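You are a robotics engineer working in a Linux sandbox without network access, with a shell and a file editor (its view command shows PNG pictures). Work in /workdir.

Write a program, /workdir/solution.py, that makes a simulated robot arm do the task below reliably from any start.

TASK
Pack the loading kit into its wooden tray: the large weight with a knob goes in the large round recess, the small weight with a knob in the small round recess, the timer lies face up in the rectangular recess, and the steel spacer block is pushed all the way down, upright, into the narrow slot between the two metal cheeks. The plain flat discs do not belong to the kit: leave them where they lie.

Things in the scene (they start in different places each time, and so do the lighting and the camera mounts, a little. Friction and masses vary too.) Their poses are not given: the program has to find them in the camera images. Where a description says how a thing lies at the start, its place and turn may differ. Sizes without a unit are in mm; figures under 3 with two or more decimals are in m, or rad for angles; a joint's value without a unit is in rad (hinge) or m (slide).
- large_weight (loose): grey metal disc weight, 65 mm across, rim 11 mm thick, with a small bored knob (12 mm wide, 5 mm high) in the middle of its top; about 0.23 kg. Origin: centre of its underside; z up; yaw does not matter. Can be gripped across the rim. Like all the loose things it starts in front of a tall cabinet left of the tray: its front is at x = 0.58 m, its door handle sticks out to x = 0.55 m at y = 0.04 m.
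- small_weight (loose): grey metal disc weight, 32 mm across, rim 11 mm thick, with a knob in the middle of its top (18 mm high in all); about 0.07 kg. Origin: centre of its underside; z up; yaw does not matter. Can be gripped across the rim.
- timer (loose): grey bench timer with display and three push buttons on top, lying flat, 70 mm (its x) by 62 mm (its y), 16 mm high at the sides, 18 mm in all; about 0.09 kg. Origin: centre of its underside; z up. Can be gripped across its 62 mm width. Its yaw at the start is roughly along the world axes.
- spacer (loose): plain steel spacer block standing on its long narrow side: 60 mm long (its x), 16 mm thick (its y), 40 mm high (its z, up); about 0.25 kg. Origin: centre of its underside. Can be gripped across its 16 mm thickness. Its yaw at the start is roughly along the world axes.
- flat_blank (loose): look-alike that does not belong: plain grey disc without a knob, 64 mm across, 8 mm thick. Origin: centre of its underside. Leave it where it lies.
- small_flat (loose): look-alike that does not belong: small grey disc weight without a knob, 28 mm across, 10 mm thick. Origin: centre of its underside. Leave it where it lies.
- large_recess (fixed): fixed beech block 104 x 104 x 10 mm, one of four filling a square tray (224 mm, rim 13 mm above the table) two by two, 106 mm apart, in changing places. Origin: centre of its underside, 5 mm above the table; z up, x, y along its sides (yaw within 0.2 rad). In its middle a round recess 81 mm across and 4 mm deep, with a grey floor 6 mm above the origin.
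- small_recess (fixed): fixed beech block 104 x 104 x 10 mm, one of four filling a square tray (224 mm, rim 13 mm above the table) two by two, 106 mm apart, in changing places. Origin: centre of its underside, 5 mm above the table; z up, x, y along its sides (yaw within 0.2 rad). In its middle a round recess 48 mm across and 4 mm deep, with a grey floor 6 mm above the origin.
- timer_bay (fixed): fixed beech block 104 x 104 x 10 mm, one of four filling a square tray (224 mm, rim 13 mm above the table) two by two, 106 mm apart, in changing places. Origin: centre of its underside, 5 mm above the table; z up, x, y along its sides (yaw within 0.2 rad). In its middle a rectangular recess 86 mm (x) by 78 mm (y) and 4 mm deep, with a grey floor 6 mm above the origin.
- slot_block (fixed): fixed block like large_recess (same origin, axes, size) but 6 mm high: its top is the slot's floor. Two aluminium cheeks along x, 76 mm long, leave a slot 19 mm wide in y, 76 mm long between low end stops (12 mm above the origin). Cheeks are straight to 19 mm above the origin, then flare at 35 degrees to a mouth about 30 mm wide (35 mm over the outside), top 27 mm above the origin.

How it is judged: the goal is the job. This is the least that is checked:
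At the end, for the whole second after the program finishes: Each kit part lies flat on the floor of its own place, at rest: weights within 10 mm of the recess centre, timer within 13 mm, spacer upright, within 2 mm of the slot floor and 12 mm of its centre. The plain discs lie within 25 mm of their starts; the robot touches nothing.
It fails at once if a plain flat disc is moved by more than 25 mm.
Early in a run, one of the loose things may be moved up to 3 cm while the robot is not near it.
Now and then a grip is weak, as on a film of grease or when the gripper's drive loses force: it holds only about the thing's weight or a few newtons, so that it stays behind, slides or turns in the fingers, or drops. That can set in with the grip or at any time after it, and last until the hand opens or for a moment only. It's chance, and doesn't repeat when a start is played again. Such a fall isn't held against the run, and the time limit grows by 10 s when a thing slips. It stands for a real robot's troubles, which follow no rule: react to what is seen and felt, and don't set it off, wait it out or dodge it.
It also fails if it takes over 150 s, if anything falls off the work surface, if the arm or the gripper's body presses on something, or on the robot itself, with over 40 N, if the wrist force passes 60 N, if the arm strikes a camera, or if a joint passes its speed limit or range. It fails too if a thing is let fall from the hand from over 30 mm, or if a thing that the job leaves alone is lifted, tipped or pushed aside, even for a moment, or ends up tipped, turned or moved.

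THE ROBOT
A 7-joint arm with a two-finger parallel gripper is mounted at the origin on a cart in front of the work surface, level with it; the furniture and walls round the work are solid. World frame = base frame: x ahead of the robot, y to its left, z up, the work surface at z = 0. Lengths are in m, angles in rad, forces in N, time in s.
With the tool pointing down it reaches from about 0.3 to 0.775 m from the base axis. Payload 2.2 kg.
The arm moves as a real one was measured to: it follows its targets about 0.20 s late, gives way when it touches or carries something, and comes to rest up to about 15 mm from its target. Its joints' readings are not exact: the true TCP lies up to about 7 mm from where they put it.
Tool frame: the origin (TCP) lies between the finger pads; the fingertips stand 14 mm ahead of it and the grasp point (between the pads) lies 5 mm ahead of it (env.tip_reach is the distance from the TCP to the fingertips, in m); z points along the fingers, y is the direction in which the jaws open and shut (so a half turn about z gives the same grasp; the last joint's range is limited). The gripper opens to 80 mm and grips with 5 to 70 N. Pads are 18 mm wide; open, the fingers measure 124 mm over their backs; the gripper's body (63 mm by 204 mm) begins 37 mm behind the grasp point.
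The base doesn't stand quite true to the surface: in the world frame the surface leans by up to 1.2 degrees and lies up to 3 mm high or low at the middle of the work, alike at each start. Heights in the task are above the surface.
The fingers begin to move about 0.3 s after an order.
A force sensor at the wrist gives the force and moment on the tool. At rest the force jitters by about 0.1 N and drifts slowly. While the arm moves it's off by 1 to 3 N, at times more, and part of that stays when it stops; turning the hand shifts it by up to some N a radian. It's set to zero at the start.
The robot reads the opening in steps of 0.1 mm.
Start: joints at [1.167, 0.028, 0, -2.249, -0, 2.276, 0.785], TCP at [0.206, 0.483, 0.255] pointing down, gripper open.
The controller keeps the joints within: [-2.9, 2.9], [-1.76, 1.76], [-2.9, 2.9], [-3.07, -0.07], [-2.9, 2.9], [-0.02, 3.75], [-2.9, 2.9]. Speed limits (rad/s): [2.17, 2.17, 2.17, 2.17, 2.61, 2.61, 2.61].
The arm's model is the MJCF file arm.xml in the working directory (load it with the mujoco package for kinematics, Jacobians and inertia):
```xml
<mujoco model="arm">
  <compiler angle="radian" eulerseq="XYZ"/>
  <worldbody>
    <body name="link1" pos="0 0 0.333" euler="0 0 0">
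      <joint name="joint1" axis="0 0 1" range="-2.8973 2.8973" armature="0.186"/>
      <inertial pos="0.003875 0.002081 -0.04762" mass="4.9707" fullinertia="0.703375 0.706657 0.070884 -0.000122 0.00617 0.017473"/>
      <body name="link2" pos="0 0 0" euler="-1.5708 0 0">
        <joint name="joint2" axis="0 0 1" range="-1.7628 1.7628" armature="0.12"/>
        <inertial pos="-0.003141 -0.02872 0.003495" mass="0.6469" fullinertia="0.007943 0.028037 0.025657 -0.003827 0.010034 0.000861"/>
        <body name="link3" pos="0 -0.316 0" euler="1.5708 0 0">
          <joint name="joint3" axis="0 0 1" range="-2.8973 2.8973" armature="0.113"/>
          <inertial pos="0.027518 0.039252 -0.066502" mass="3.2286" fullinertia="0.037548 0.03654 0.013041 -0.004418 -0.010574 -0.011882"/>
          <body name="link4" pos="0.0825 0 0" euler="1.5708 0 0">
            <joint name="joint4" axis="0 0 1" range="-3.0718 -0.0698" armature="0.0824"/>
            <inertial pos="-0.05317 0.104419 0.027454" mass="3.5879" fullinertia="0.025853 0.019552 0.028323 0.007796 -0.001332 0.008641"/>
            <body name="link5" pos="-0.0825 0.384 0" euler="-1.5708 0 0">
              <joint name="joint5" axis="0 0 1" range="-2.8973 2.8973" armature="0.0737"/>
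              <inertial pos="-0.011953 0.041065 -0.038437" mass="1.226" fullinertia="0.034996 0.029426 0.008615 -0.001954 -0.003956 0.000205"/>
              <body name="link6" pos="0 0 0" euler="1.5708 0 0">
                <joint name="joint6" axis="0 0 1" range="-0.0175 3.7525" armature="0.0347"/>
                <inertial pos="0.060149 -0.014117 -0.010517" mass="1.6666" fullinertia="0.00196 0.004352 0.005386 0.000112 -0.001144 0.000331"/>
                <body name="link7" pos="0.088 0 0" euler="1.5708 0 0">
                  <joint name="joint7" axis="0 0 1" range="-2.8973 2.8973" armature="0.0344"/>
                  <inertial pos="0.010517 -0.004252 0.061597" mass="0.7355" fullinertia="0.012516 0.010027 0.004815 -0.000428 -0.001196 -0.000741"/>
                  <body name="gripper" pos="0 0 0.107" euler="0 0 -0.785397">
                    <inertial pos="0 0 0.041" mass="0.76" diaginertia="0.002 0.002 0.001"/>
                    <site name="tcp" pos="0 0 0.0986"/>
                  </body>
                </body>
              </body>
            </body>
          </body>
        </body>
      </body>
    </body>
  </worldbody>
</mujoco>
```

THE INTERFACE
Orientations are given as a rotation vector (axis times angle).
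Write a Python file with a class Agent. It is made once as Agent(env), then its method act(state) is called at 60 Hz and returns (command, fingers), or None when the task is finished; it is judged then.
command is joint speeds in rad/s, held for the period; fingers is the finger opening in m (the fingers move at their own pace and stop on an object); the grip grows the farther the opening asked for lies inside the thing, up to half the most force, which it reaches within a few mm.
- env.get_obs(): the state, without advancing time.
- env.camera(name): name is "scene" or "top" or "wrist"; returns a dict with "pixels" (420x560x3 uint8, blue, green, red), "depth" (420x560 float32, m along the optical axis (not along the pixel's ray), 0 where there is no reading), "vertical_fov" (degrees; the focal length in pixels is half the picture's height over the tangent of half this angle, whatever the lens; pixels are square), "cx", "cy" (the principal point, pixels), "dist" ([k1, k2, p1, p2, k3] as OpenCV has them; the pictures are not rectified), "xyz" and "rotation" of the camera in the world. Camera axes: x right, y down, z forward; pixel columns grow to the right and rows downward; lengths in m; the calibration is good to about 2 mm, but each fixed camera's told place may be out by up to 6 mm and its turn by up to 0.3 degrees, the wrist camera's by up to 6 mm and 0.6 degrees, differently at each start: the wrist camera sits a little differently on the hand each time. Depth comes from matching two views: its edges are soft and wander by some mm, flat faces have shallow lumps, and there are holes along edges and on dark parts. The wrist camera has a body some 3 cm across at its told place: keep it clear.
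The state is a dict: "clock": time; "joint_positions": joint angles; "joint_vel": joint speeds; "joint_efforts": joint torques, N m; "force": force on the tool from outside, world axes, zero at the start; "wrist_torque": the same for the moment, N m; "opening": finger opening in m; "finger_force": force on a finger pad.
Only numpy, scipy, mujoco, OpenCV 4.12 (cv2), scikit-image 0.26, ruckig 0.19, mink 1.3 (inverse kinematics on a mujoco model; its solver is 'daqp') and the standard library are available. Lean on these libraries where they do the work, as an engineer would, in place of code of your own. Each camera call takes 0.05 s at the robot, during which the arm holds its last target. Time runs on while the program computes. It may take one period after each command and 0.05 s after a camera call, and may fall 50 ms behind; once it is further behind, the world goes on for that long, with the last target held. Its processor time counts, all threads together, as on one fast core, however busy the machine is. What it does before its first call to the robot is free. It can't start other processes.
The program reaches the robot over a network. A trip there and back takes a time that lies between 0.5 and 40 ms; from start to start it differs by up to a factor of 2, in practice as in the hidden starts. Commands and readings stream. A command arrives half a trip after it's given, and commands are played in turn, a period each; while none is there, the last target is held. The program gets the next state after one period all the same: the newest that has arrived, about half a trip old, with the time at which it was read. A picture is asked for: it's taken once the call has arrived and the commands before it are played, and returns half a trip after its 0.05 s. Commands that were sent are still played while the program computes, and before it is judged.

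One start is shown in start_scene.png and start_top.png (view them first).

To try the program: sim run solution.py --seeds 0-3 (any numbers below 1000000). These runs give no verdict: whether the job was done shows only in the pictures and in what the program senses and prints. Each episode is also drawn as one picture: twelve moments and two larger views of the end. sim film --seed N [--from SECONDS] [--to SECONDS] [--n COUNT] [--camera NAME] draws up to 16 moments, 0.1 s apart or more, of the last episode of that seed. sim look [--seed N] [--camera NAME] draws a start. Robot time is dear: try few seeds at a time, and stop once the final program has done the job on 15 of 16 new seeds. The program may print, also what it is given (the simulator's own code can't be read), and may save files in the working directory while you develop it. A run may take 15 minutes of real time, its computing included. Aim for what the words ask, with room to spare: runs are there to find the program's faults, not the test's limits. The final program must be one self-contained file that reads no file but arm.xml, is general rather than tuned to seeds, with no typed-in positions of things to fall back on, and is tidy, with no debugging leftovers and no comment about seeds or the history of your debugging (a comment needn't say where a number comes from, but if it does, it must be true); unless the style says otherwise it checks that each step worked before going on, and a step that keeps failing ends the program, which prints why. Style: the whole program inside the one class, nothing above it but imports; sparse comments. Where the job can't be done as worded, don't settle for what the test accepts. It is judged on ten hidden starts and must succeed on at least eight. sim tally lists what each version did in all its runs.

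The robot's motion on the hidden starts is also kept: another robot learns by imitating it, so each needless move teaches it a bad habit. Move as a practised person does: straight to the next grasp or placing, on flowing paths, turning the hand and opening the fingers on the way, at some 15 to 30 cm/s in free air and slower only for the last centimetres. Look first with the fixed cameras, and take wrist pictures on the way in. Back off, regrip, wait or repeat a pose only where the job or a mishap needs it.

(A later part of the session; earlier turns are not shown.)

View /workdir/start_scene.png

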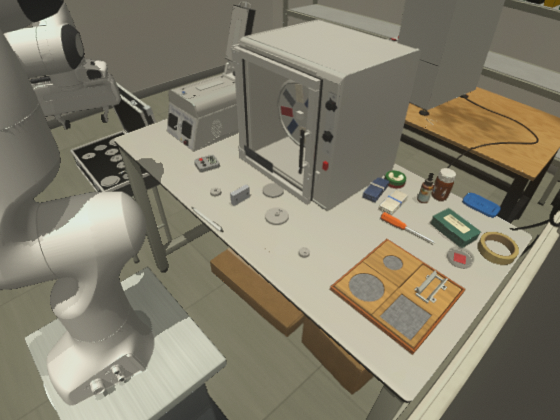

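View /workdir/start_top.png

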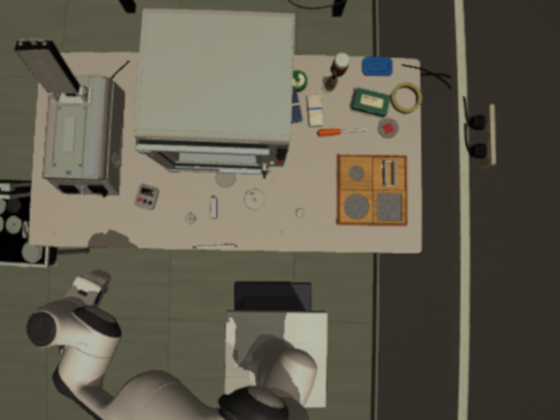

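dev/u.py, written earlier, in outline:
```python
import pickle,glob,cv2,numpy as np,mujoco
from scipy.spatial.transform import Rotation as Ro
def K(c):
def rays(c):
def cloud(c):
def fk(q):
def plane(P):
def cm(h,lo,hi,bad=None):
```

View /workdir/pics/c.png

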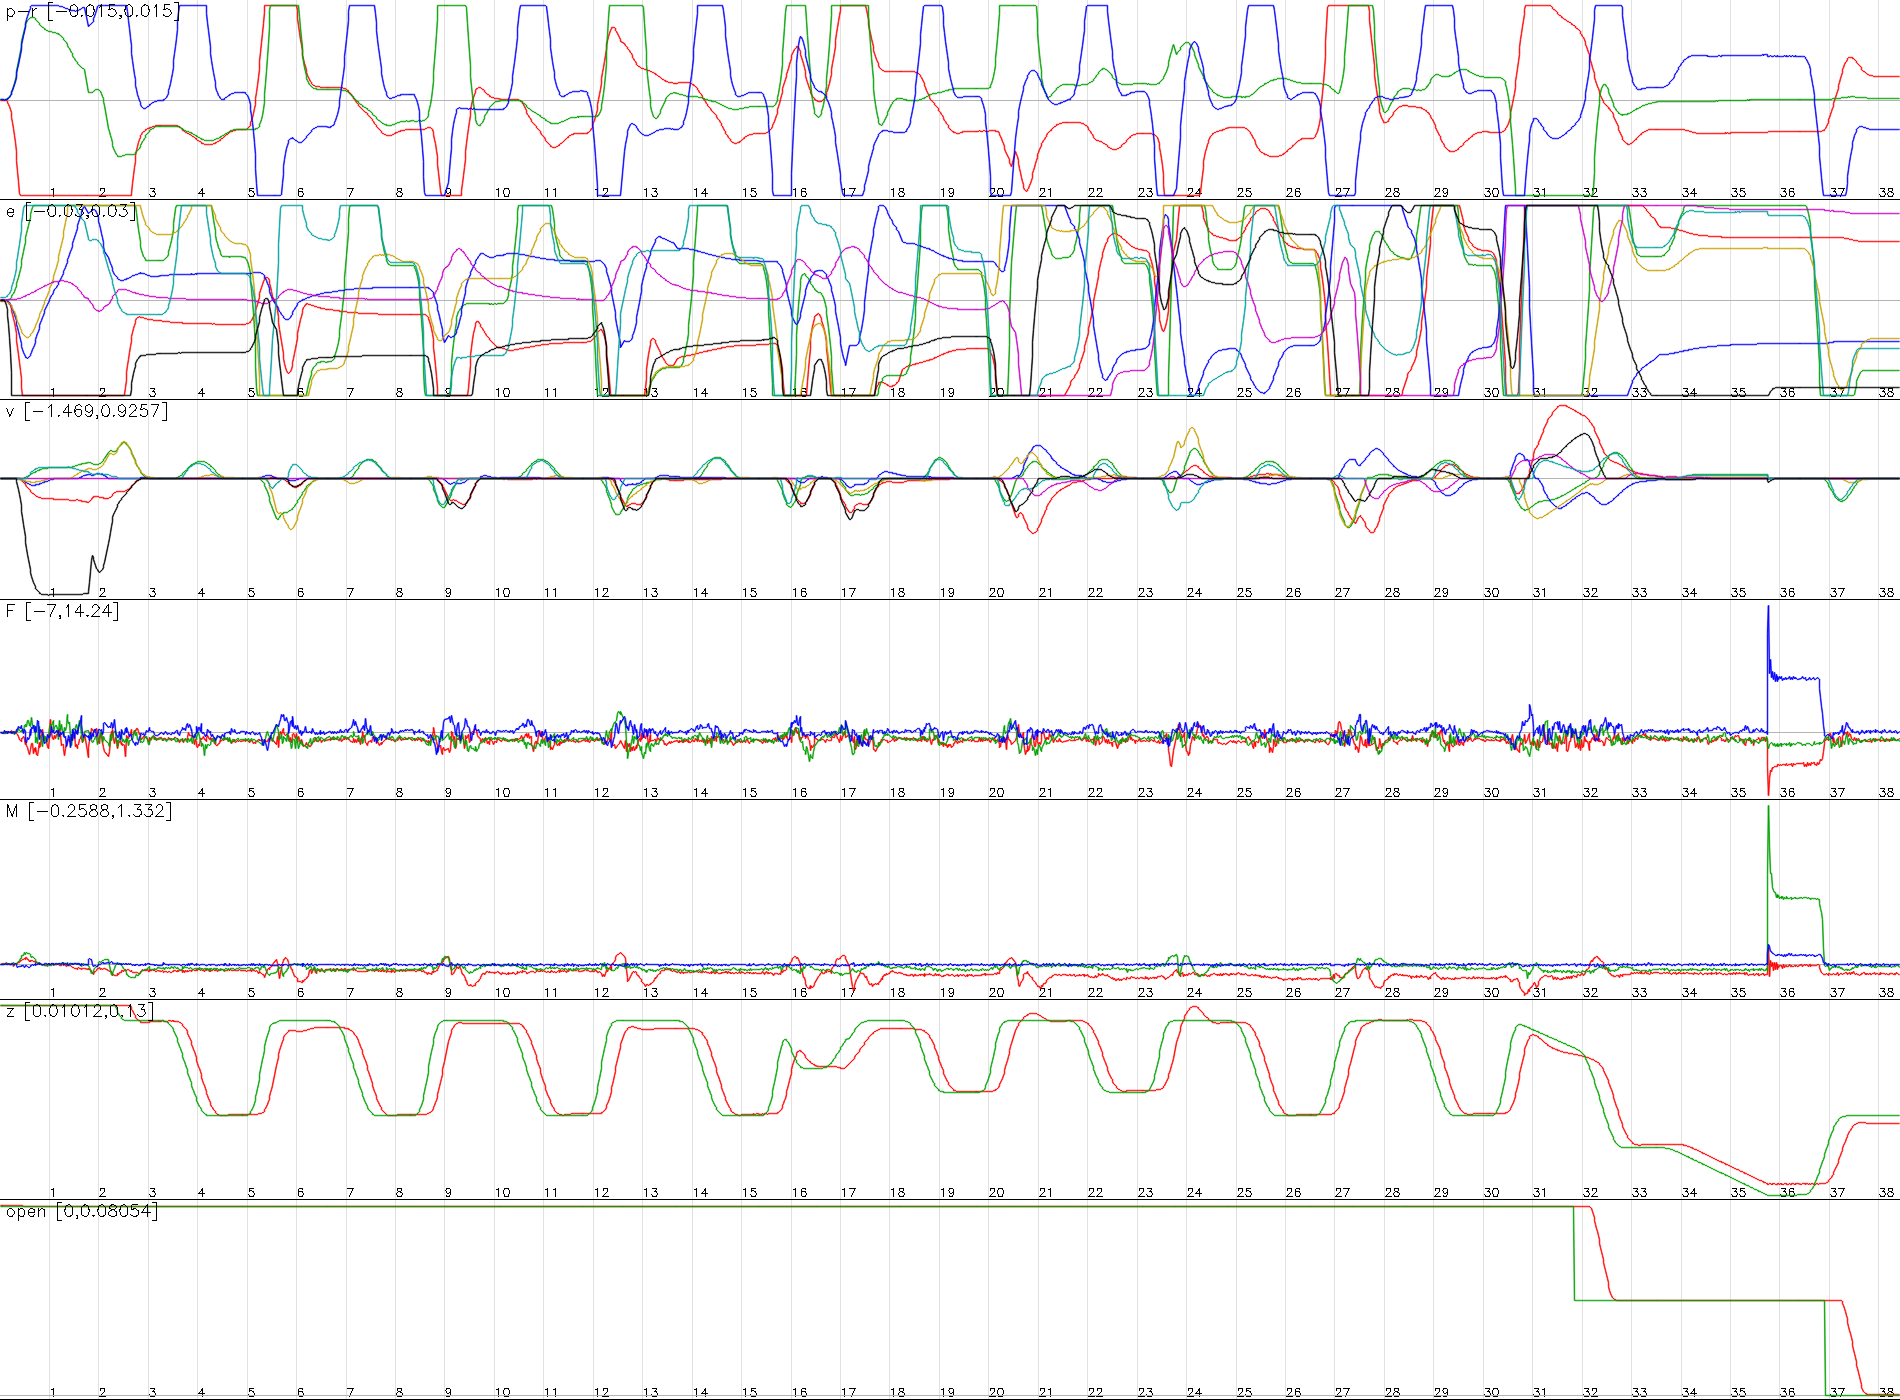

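```bash
cd /workdir; cat > dev/id.py <<'E'
from u import *
from scipy.signal import lfilter
log,pics=pickle.load(open('data/ex1.pkl','rb'))
g=lambda k:np.array([l[0][k] for l in log])
t0=g('clock');t=np.arange(0.1,35.5,1/60);I=lambda Y,tt=t:np.array([np.interp(tt,t0,y) for y in Y.T]).T
q=I(g('joint_positions'));v=I(g('joint_vel'));tau=I(g('joint_efforts'));qt0=np.array([l[1] for l in log])
a=np.gradient(cv2.GaussianBlur(v,(1,5),0),axis=0)*60
Js=[];Ms=[];Gs=[]
for i in range(len(t)):
    dd.qpos[:]=q[i];dd.qvel[:]=v[i];mujoco.mj_forward(m,dd);J=np.zeros((6,7));mujoco.mj_jacSite(m,dd,J[:3],J[3:],0);Js.append(J)
    o=np.zeros(7);mujoco.mj_mulM(m,dd,o,a[i].copy());Ms.append(o);Gs.append(dd.qfrc_bias.copy())
J=np.array(Js);Ma=np.array(Ms);G=np.array(Gs)
A=np.einsum('nki,nkj->nij',J[:,:3],J[:,:3]);B=np.einsum('nki,nkj->nij',J[:,3:],J[:,3:])
def f(x): return np.concatenate([x[:,:,None]*np.eye(7),A@x[...,None],B@x[...,None]],2)
k=abs(v)>.015;res=[]
for d in np.arange(0,.16,.017):
  for T in (1e-4,.02,.04,.06,.08,.1,.13):
    qt=I(qt0,t-d);al=1-np.exp(-1/60/T);qt=lfilter([al],[1,al-1],qt-qt[0],axis=0)+qt[0]
    X=np.concatenate([f(qt-q),-f(v),-np.sign(v)[:,:,None]*np.eye(7),np.ones_like(v)[:,:,None]*np.eye(7)],2)[k]
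    w=np.linalg.lstsq(X,Ma[k],rcond=None)[0];res.append(((Ma[k]-X@w).std(),d,T,w))
res.sort(key=lambda r:r[0]);print(Ma[k].std())
for r in res[:4]: print(r[:3],'\n',r[3][:9],'\n',r[3][9:18],'\n',r[3][18:25],r[3][25:])
plot('pics/c.png',t,[(str(j),np.c_[(tau-G)[:,j],(I(qt0)-q)[:,j].clip(-.1,.1)*30,v[:,j].clip(-.5,.5)*6]) for j in range(7)])
E
python3 dev/id.py
```

```text
0.7804081384930102
(np.float64(0.164648726630833), np.float64(0.085), 0.0001) 
 [ 38.298   35.0031  43.8601   8.0478  21.6534  30.6491   6.4026 295.032   11.2412] 
 [ 6.1261  7.3742  5.6534  3.4672  2.9278  3.2793  0.9403 27.3368  1.6393] 
 [0.607  0.9739 0.5891 0.5579 0.5434 0.8088 0.2764] [-0.0385  0.5597  0.0419 -0.3925 -0.0073 -0.1237  0.0379]
(np.float64(0.16787519755554065), np.float64(0.068), 0.02) 
 [ 36.232   33.5458  41.5535   6.9796  19.5792  28.8546   5.5632 284.7803  10.9031] 
 [ 5.9616  7.0202  5.4303  3.1899  2.7687  3.1156  0.8638 27.1942  1.6089] 
 [0.5816 0.9638 0.5596 0.5368 0.4897 0.774  0.2529] [-0.0369  0.5394  0.0384 -0.3774 -0.0083 -0.122   0.035 ]
(np.float64(0.1749204084026103), np.float64(0.068), 0.04) 
 [ 42.1099  40.7459  49.8366  10.9243  25.1376  37.5809   7.9477 327.9939  12.0982] 
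 [ 6.0464  8.2898  5.9361  4.0444  2.9565  3.722   0.9993 26.3323  1.6251] 
 [0.6592 1.0434 0.6564 0.6442 0.6309 0.9304 0.323 ] [-0.0384  0.6188  0.0468 -0.4368 -0.0054 -0.1361  0.0444]
(np.float64(0.17559770248489606), np.float64(0.051000000000000004), 0.04) 
 [ 35.4348  34.1586  41.5275   6.8738  19.294   29.427    5.2913 286.2271  11.0203] 
 [ 5.7477  7.0056  5.3301  3.1207  2.6907  3.102   0.8163 26.5645  1.5903] 
 [0.5721 0.9776 0.5561 0.5447 0.4814 0.7827 0.2486] [-0.0347  0.541   0.0366 -0.3792 -0.0084 -0.1251  0.0345]
```

```bash
cd /workdir; cat > dev/v6.py <<'E'
from u import *
log,pics=pickle.load(open('data/ex1.pkl','rb'))
L=[(d['wrist'],d['st']) for d in (pickle.load(open(f,'rb')) for f in sorted(glob.glob('data/start_*')))]
L+=[(c,s) for tag,c,s,_ in pics if tag.endswith('hi') or tag in('start','shut')]
ims=[]
for c,st in L:
    p,R=fk(st['joint_positions']);P=(cloud(c)-p)@R
    near=((c['depth']>0)&(P[...,2]<.025)).astype(np.uint8)
    k=cv2.erode(cv2.morphologyEx(near,cv2.MORPH_CLOSE,np.ones((9,9))),np.ones((3,3)))&near>0
    Q=P[k];o=[]
    for s in(-1,1):
        F=Q[Q[:,1]*s>0];tip=np.percentile(F[:,2],99);face=F[(F[:,2]>tip-.011)&(F[:,2]<tip-.002)]
        x=np.median(face[:,0]);fr=face[abs(face[:,0]-x)<.0012];x=np.median(fr[:,0])
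        o.append([x,np.percentile(fr[:,1]*s,3)*s,np.median(fr[:,1]),tip])
    o=np.array(o)*1000;print(o.mean(0),o[1]-o[0])
    im=np.zeros((250,950,3),np.uint8)
    im[((Q[:,2]+.025)*5000).astype(int).clip(0,249),((Q[:,1]+.07)*5000).astype(int).clip(0,699)]=255
    im[((Q[:,2]+.025)*5000).astype(int).clip(0,249),700+((Q[:,0]+.025)*5000).astype(int).clip(0,249)]=255
    ims.append(im)
cv2.imwrite('pics/a.png',np.vstack([np.hstack(ims[i:i+2]) for i in range(0,10,2)]))
E
python3 dev/v6.py
```

View /workdir/pics/a.png

```text
[5.9902 1.7525 1.9418 9.0303] [ 0.0089 80.538  93.5534  0.5585]
[ 6.5749 -4.3527 -4.4406 10.3098] [ 0.2504 80.5684 93.2391  0.2252]
[ 4.5247  0.2341  0.2453 11.04  ] [-0.499  80.0473 92.944  -0.145 ]
[ 9.886  -0.1423  0.0312  7.9433] [-0.0626 80.2404 93.1901  0.5346]
[ 9.8494 -0.5094 -0.0397 14.7979] [ 0.2966 80.4998 93.3787  0.5762]
[13.0369  1.0939  1.1045 12.3351] [-0.4737 79.9314 92.2456  0.6455]
[9.3403 1.4472 1.2769 6.9119] [ 0.1753 80.4527 92.9975  0.2673]
[ 9.2849 -2.2805 -2.0151  9.3275] [ 0.621  81.0467 93.6566 -0.2917]
[6.0219 1.757  2.0144 9.0682] [-0.0165 80.4337 93.8946  0.9797]
[5.9042 1.8419 1.8539 9.5323] [ 0.0454 79.7342 93.4348  0.3492]
[5.9101 1.7798 1.7656 9.6276] [ 0.0219 79.9345 92.9385  1.0292]
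[5.9271 1.9096 1.5289 9.7626] [-0.0146 79.9768 93.555   0.2002]
[ 5.9048  1.8513  1.6327 10.0262] [ 0.1196 79.8263 93.9657 -0.27  ]
[5.9321 1.7885 2.295  9.3717] [ 0.0193 80.1484 92.7731  0.8334]
[5.9062 1.8001 1.6752 9.8867] [ 0.0373 79.8768 92.9078  0.3916]
[5.8982 1.8127 1.8225 9.6493] [ 0.1383 79.9138 92.6293  0.6605]
[5.9123 1.8854 1.8027 9.641 ] [ 0.1327 80.0139 92.9493  0.6017]
[6.0154 0.052  1.2336 9.3243] [-0.0882  0.7163 15.2019 -0.521 ]
```

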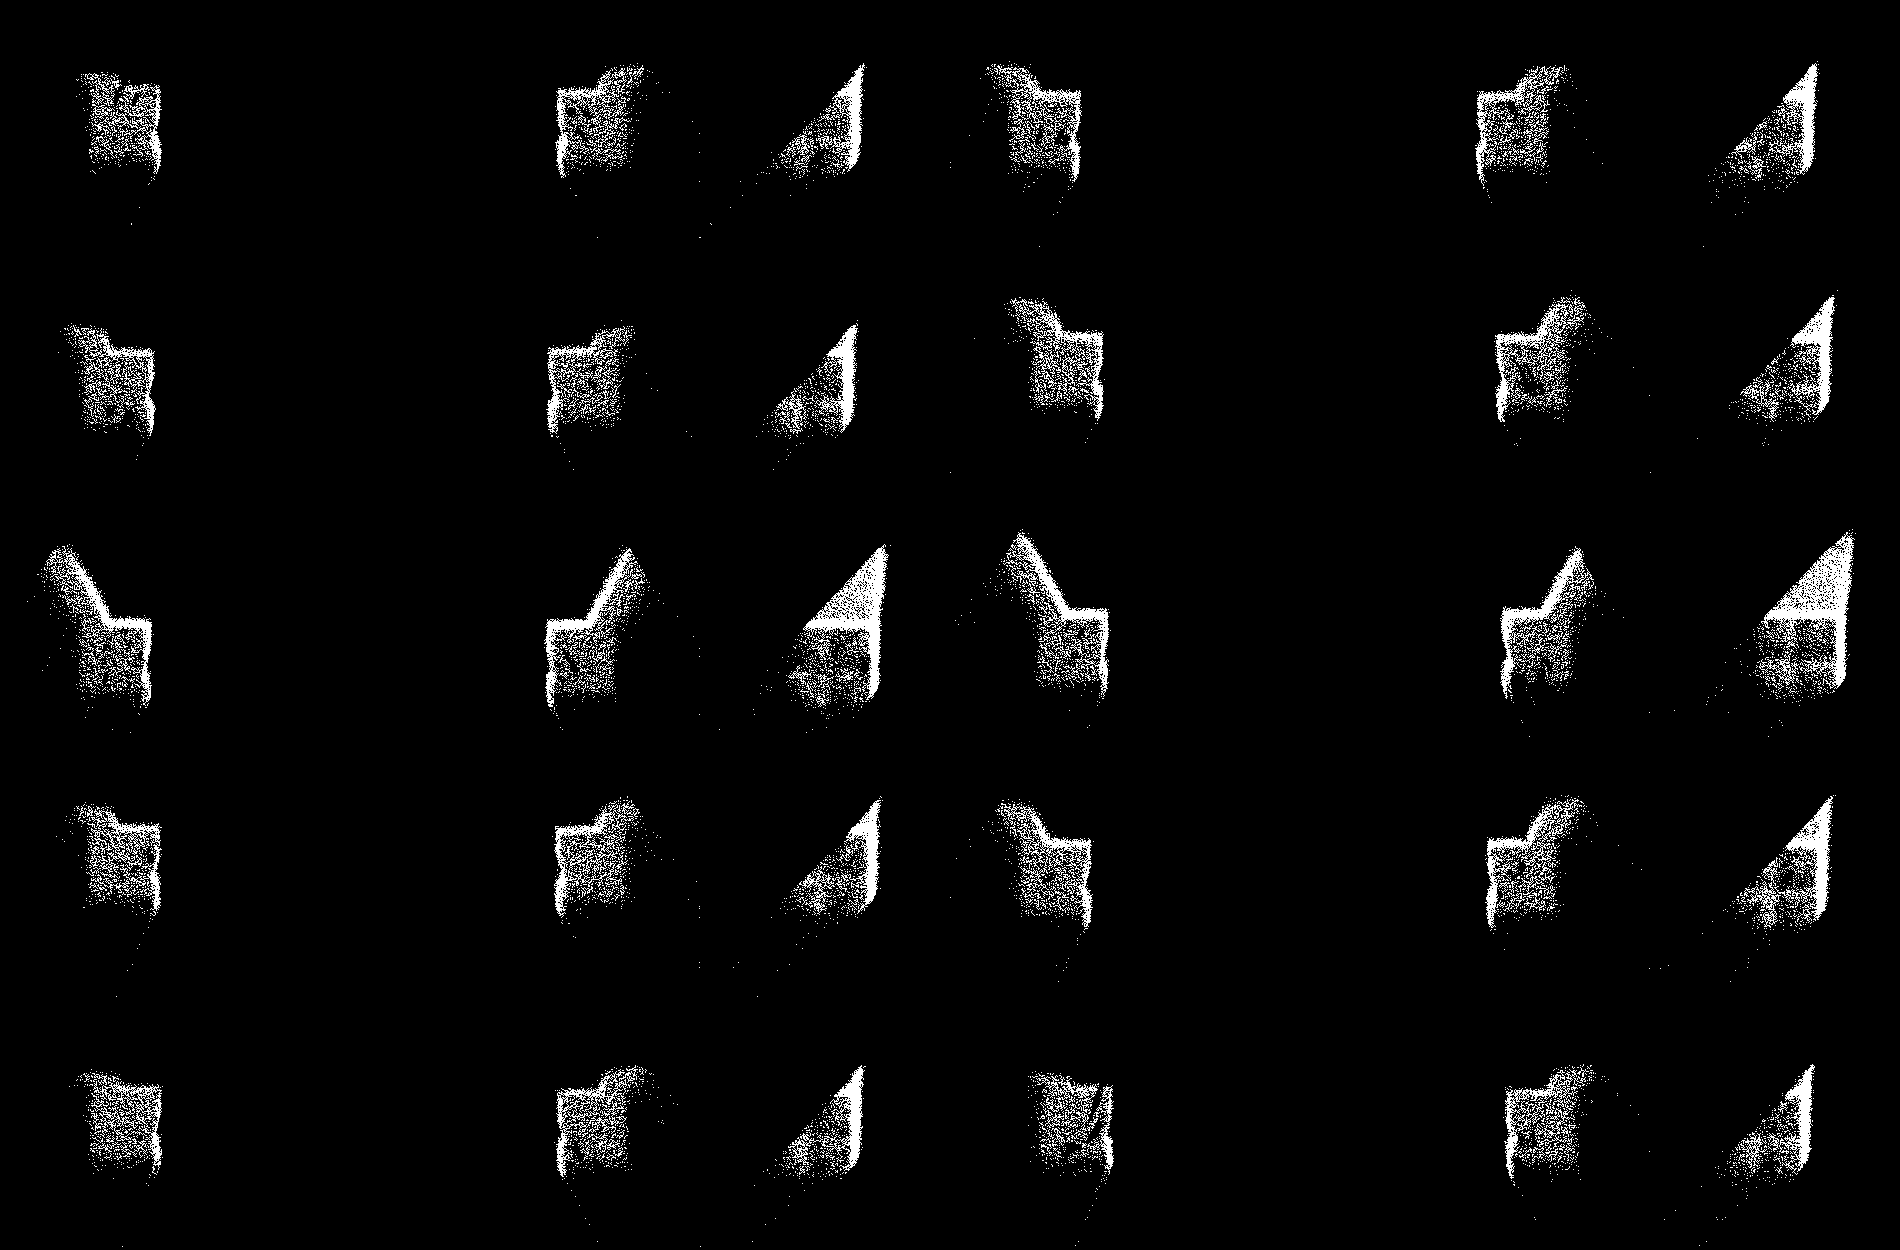

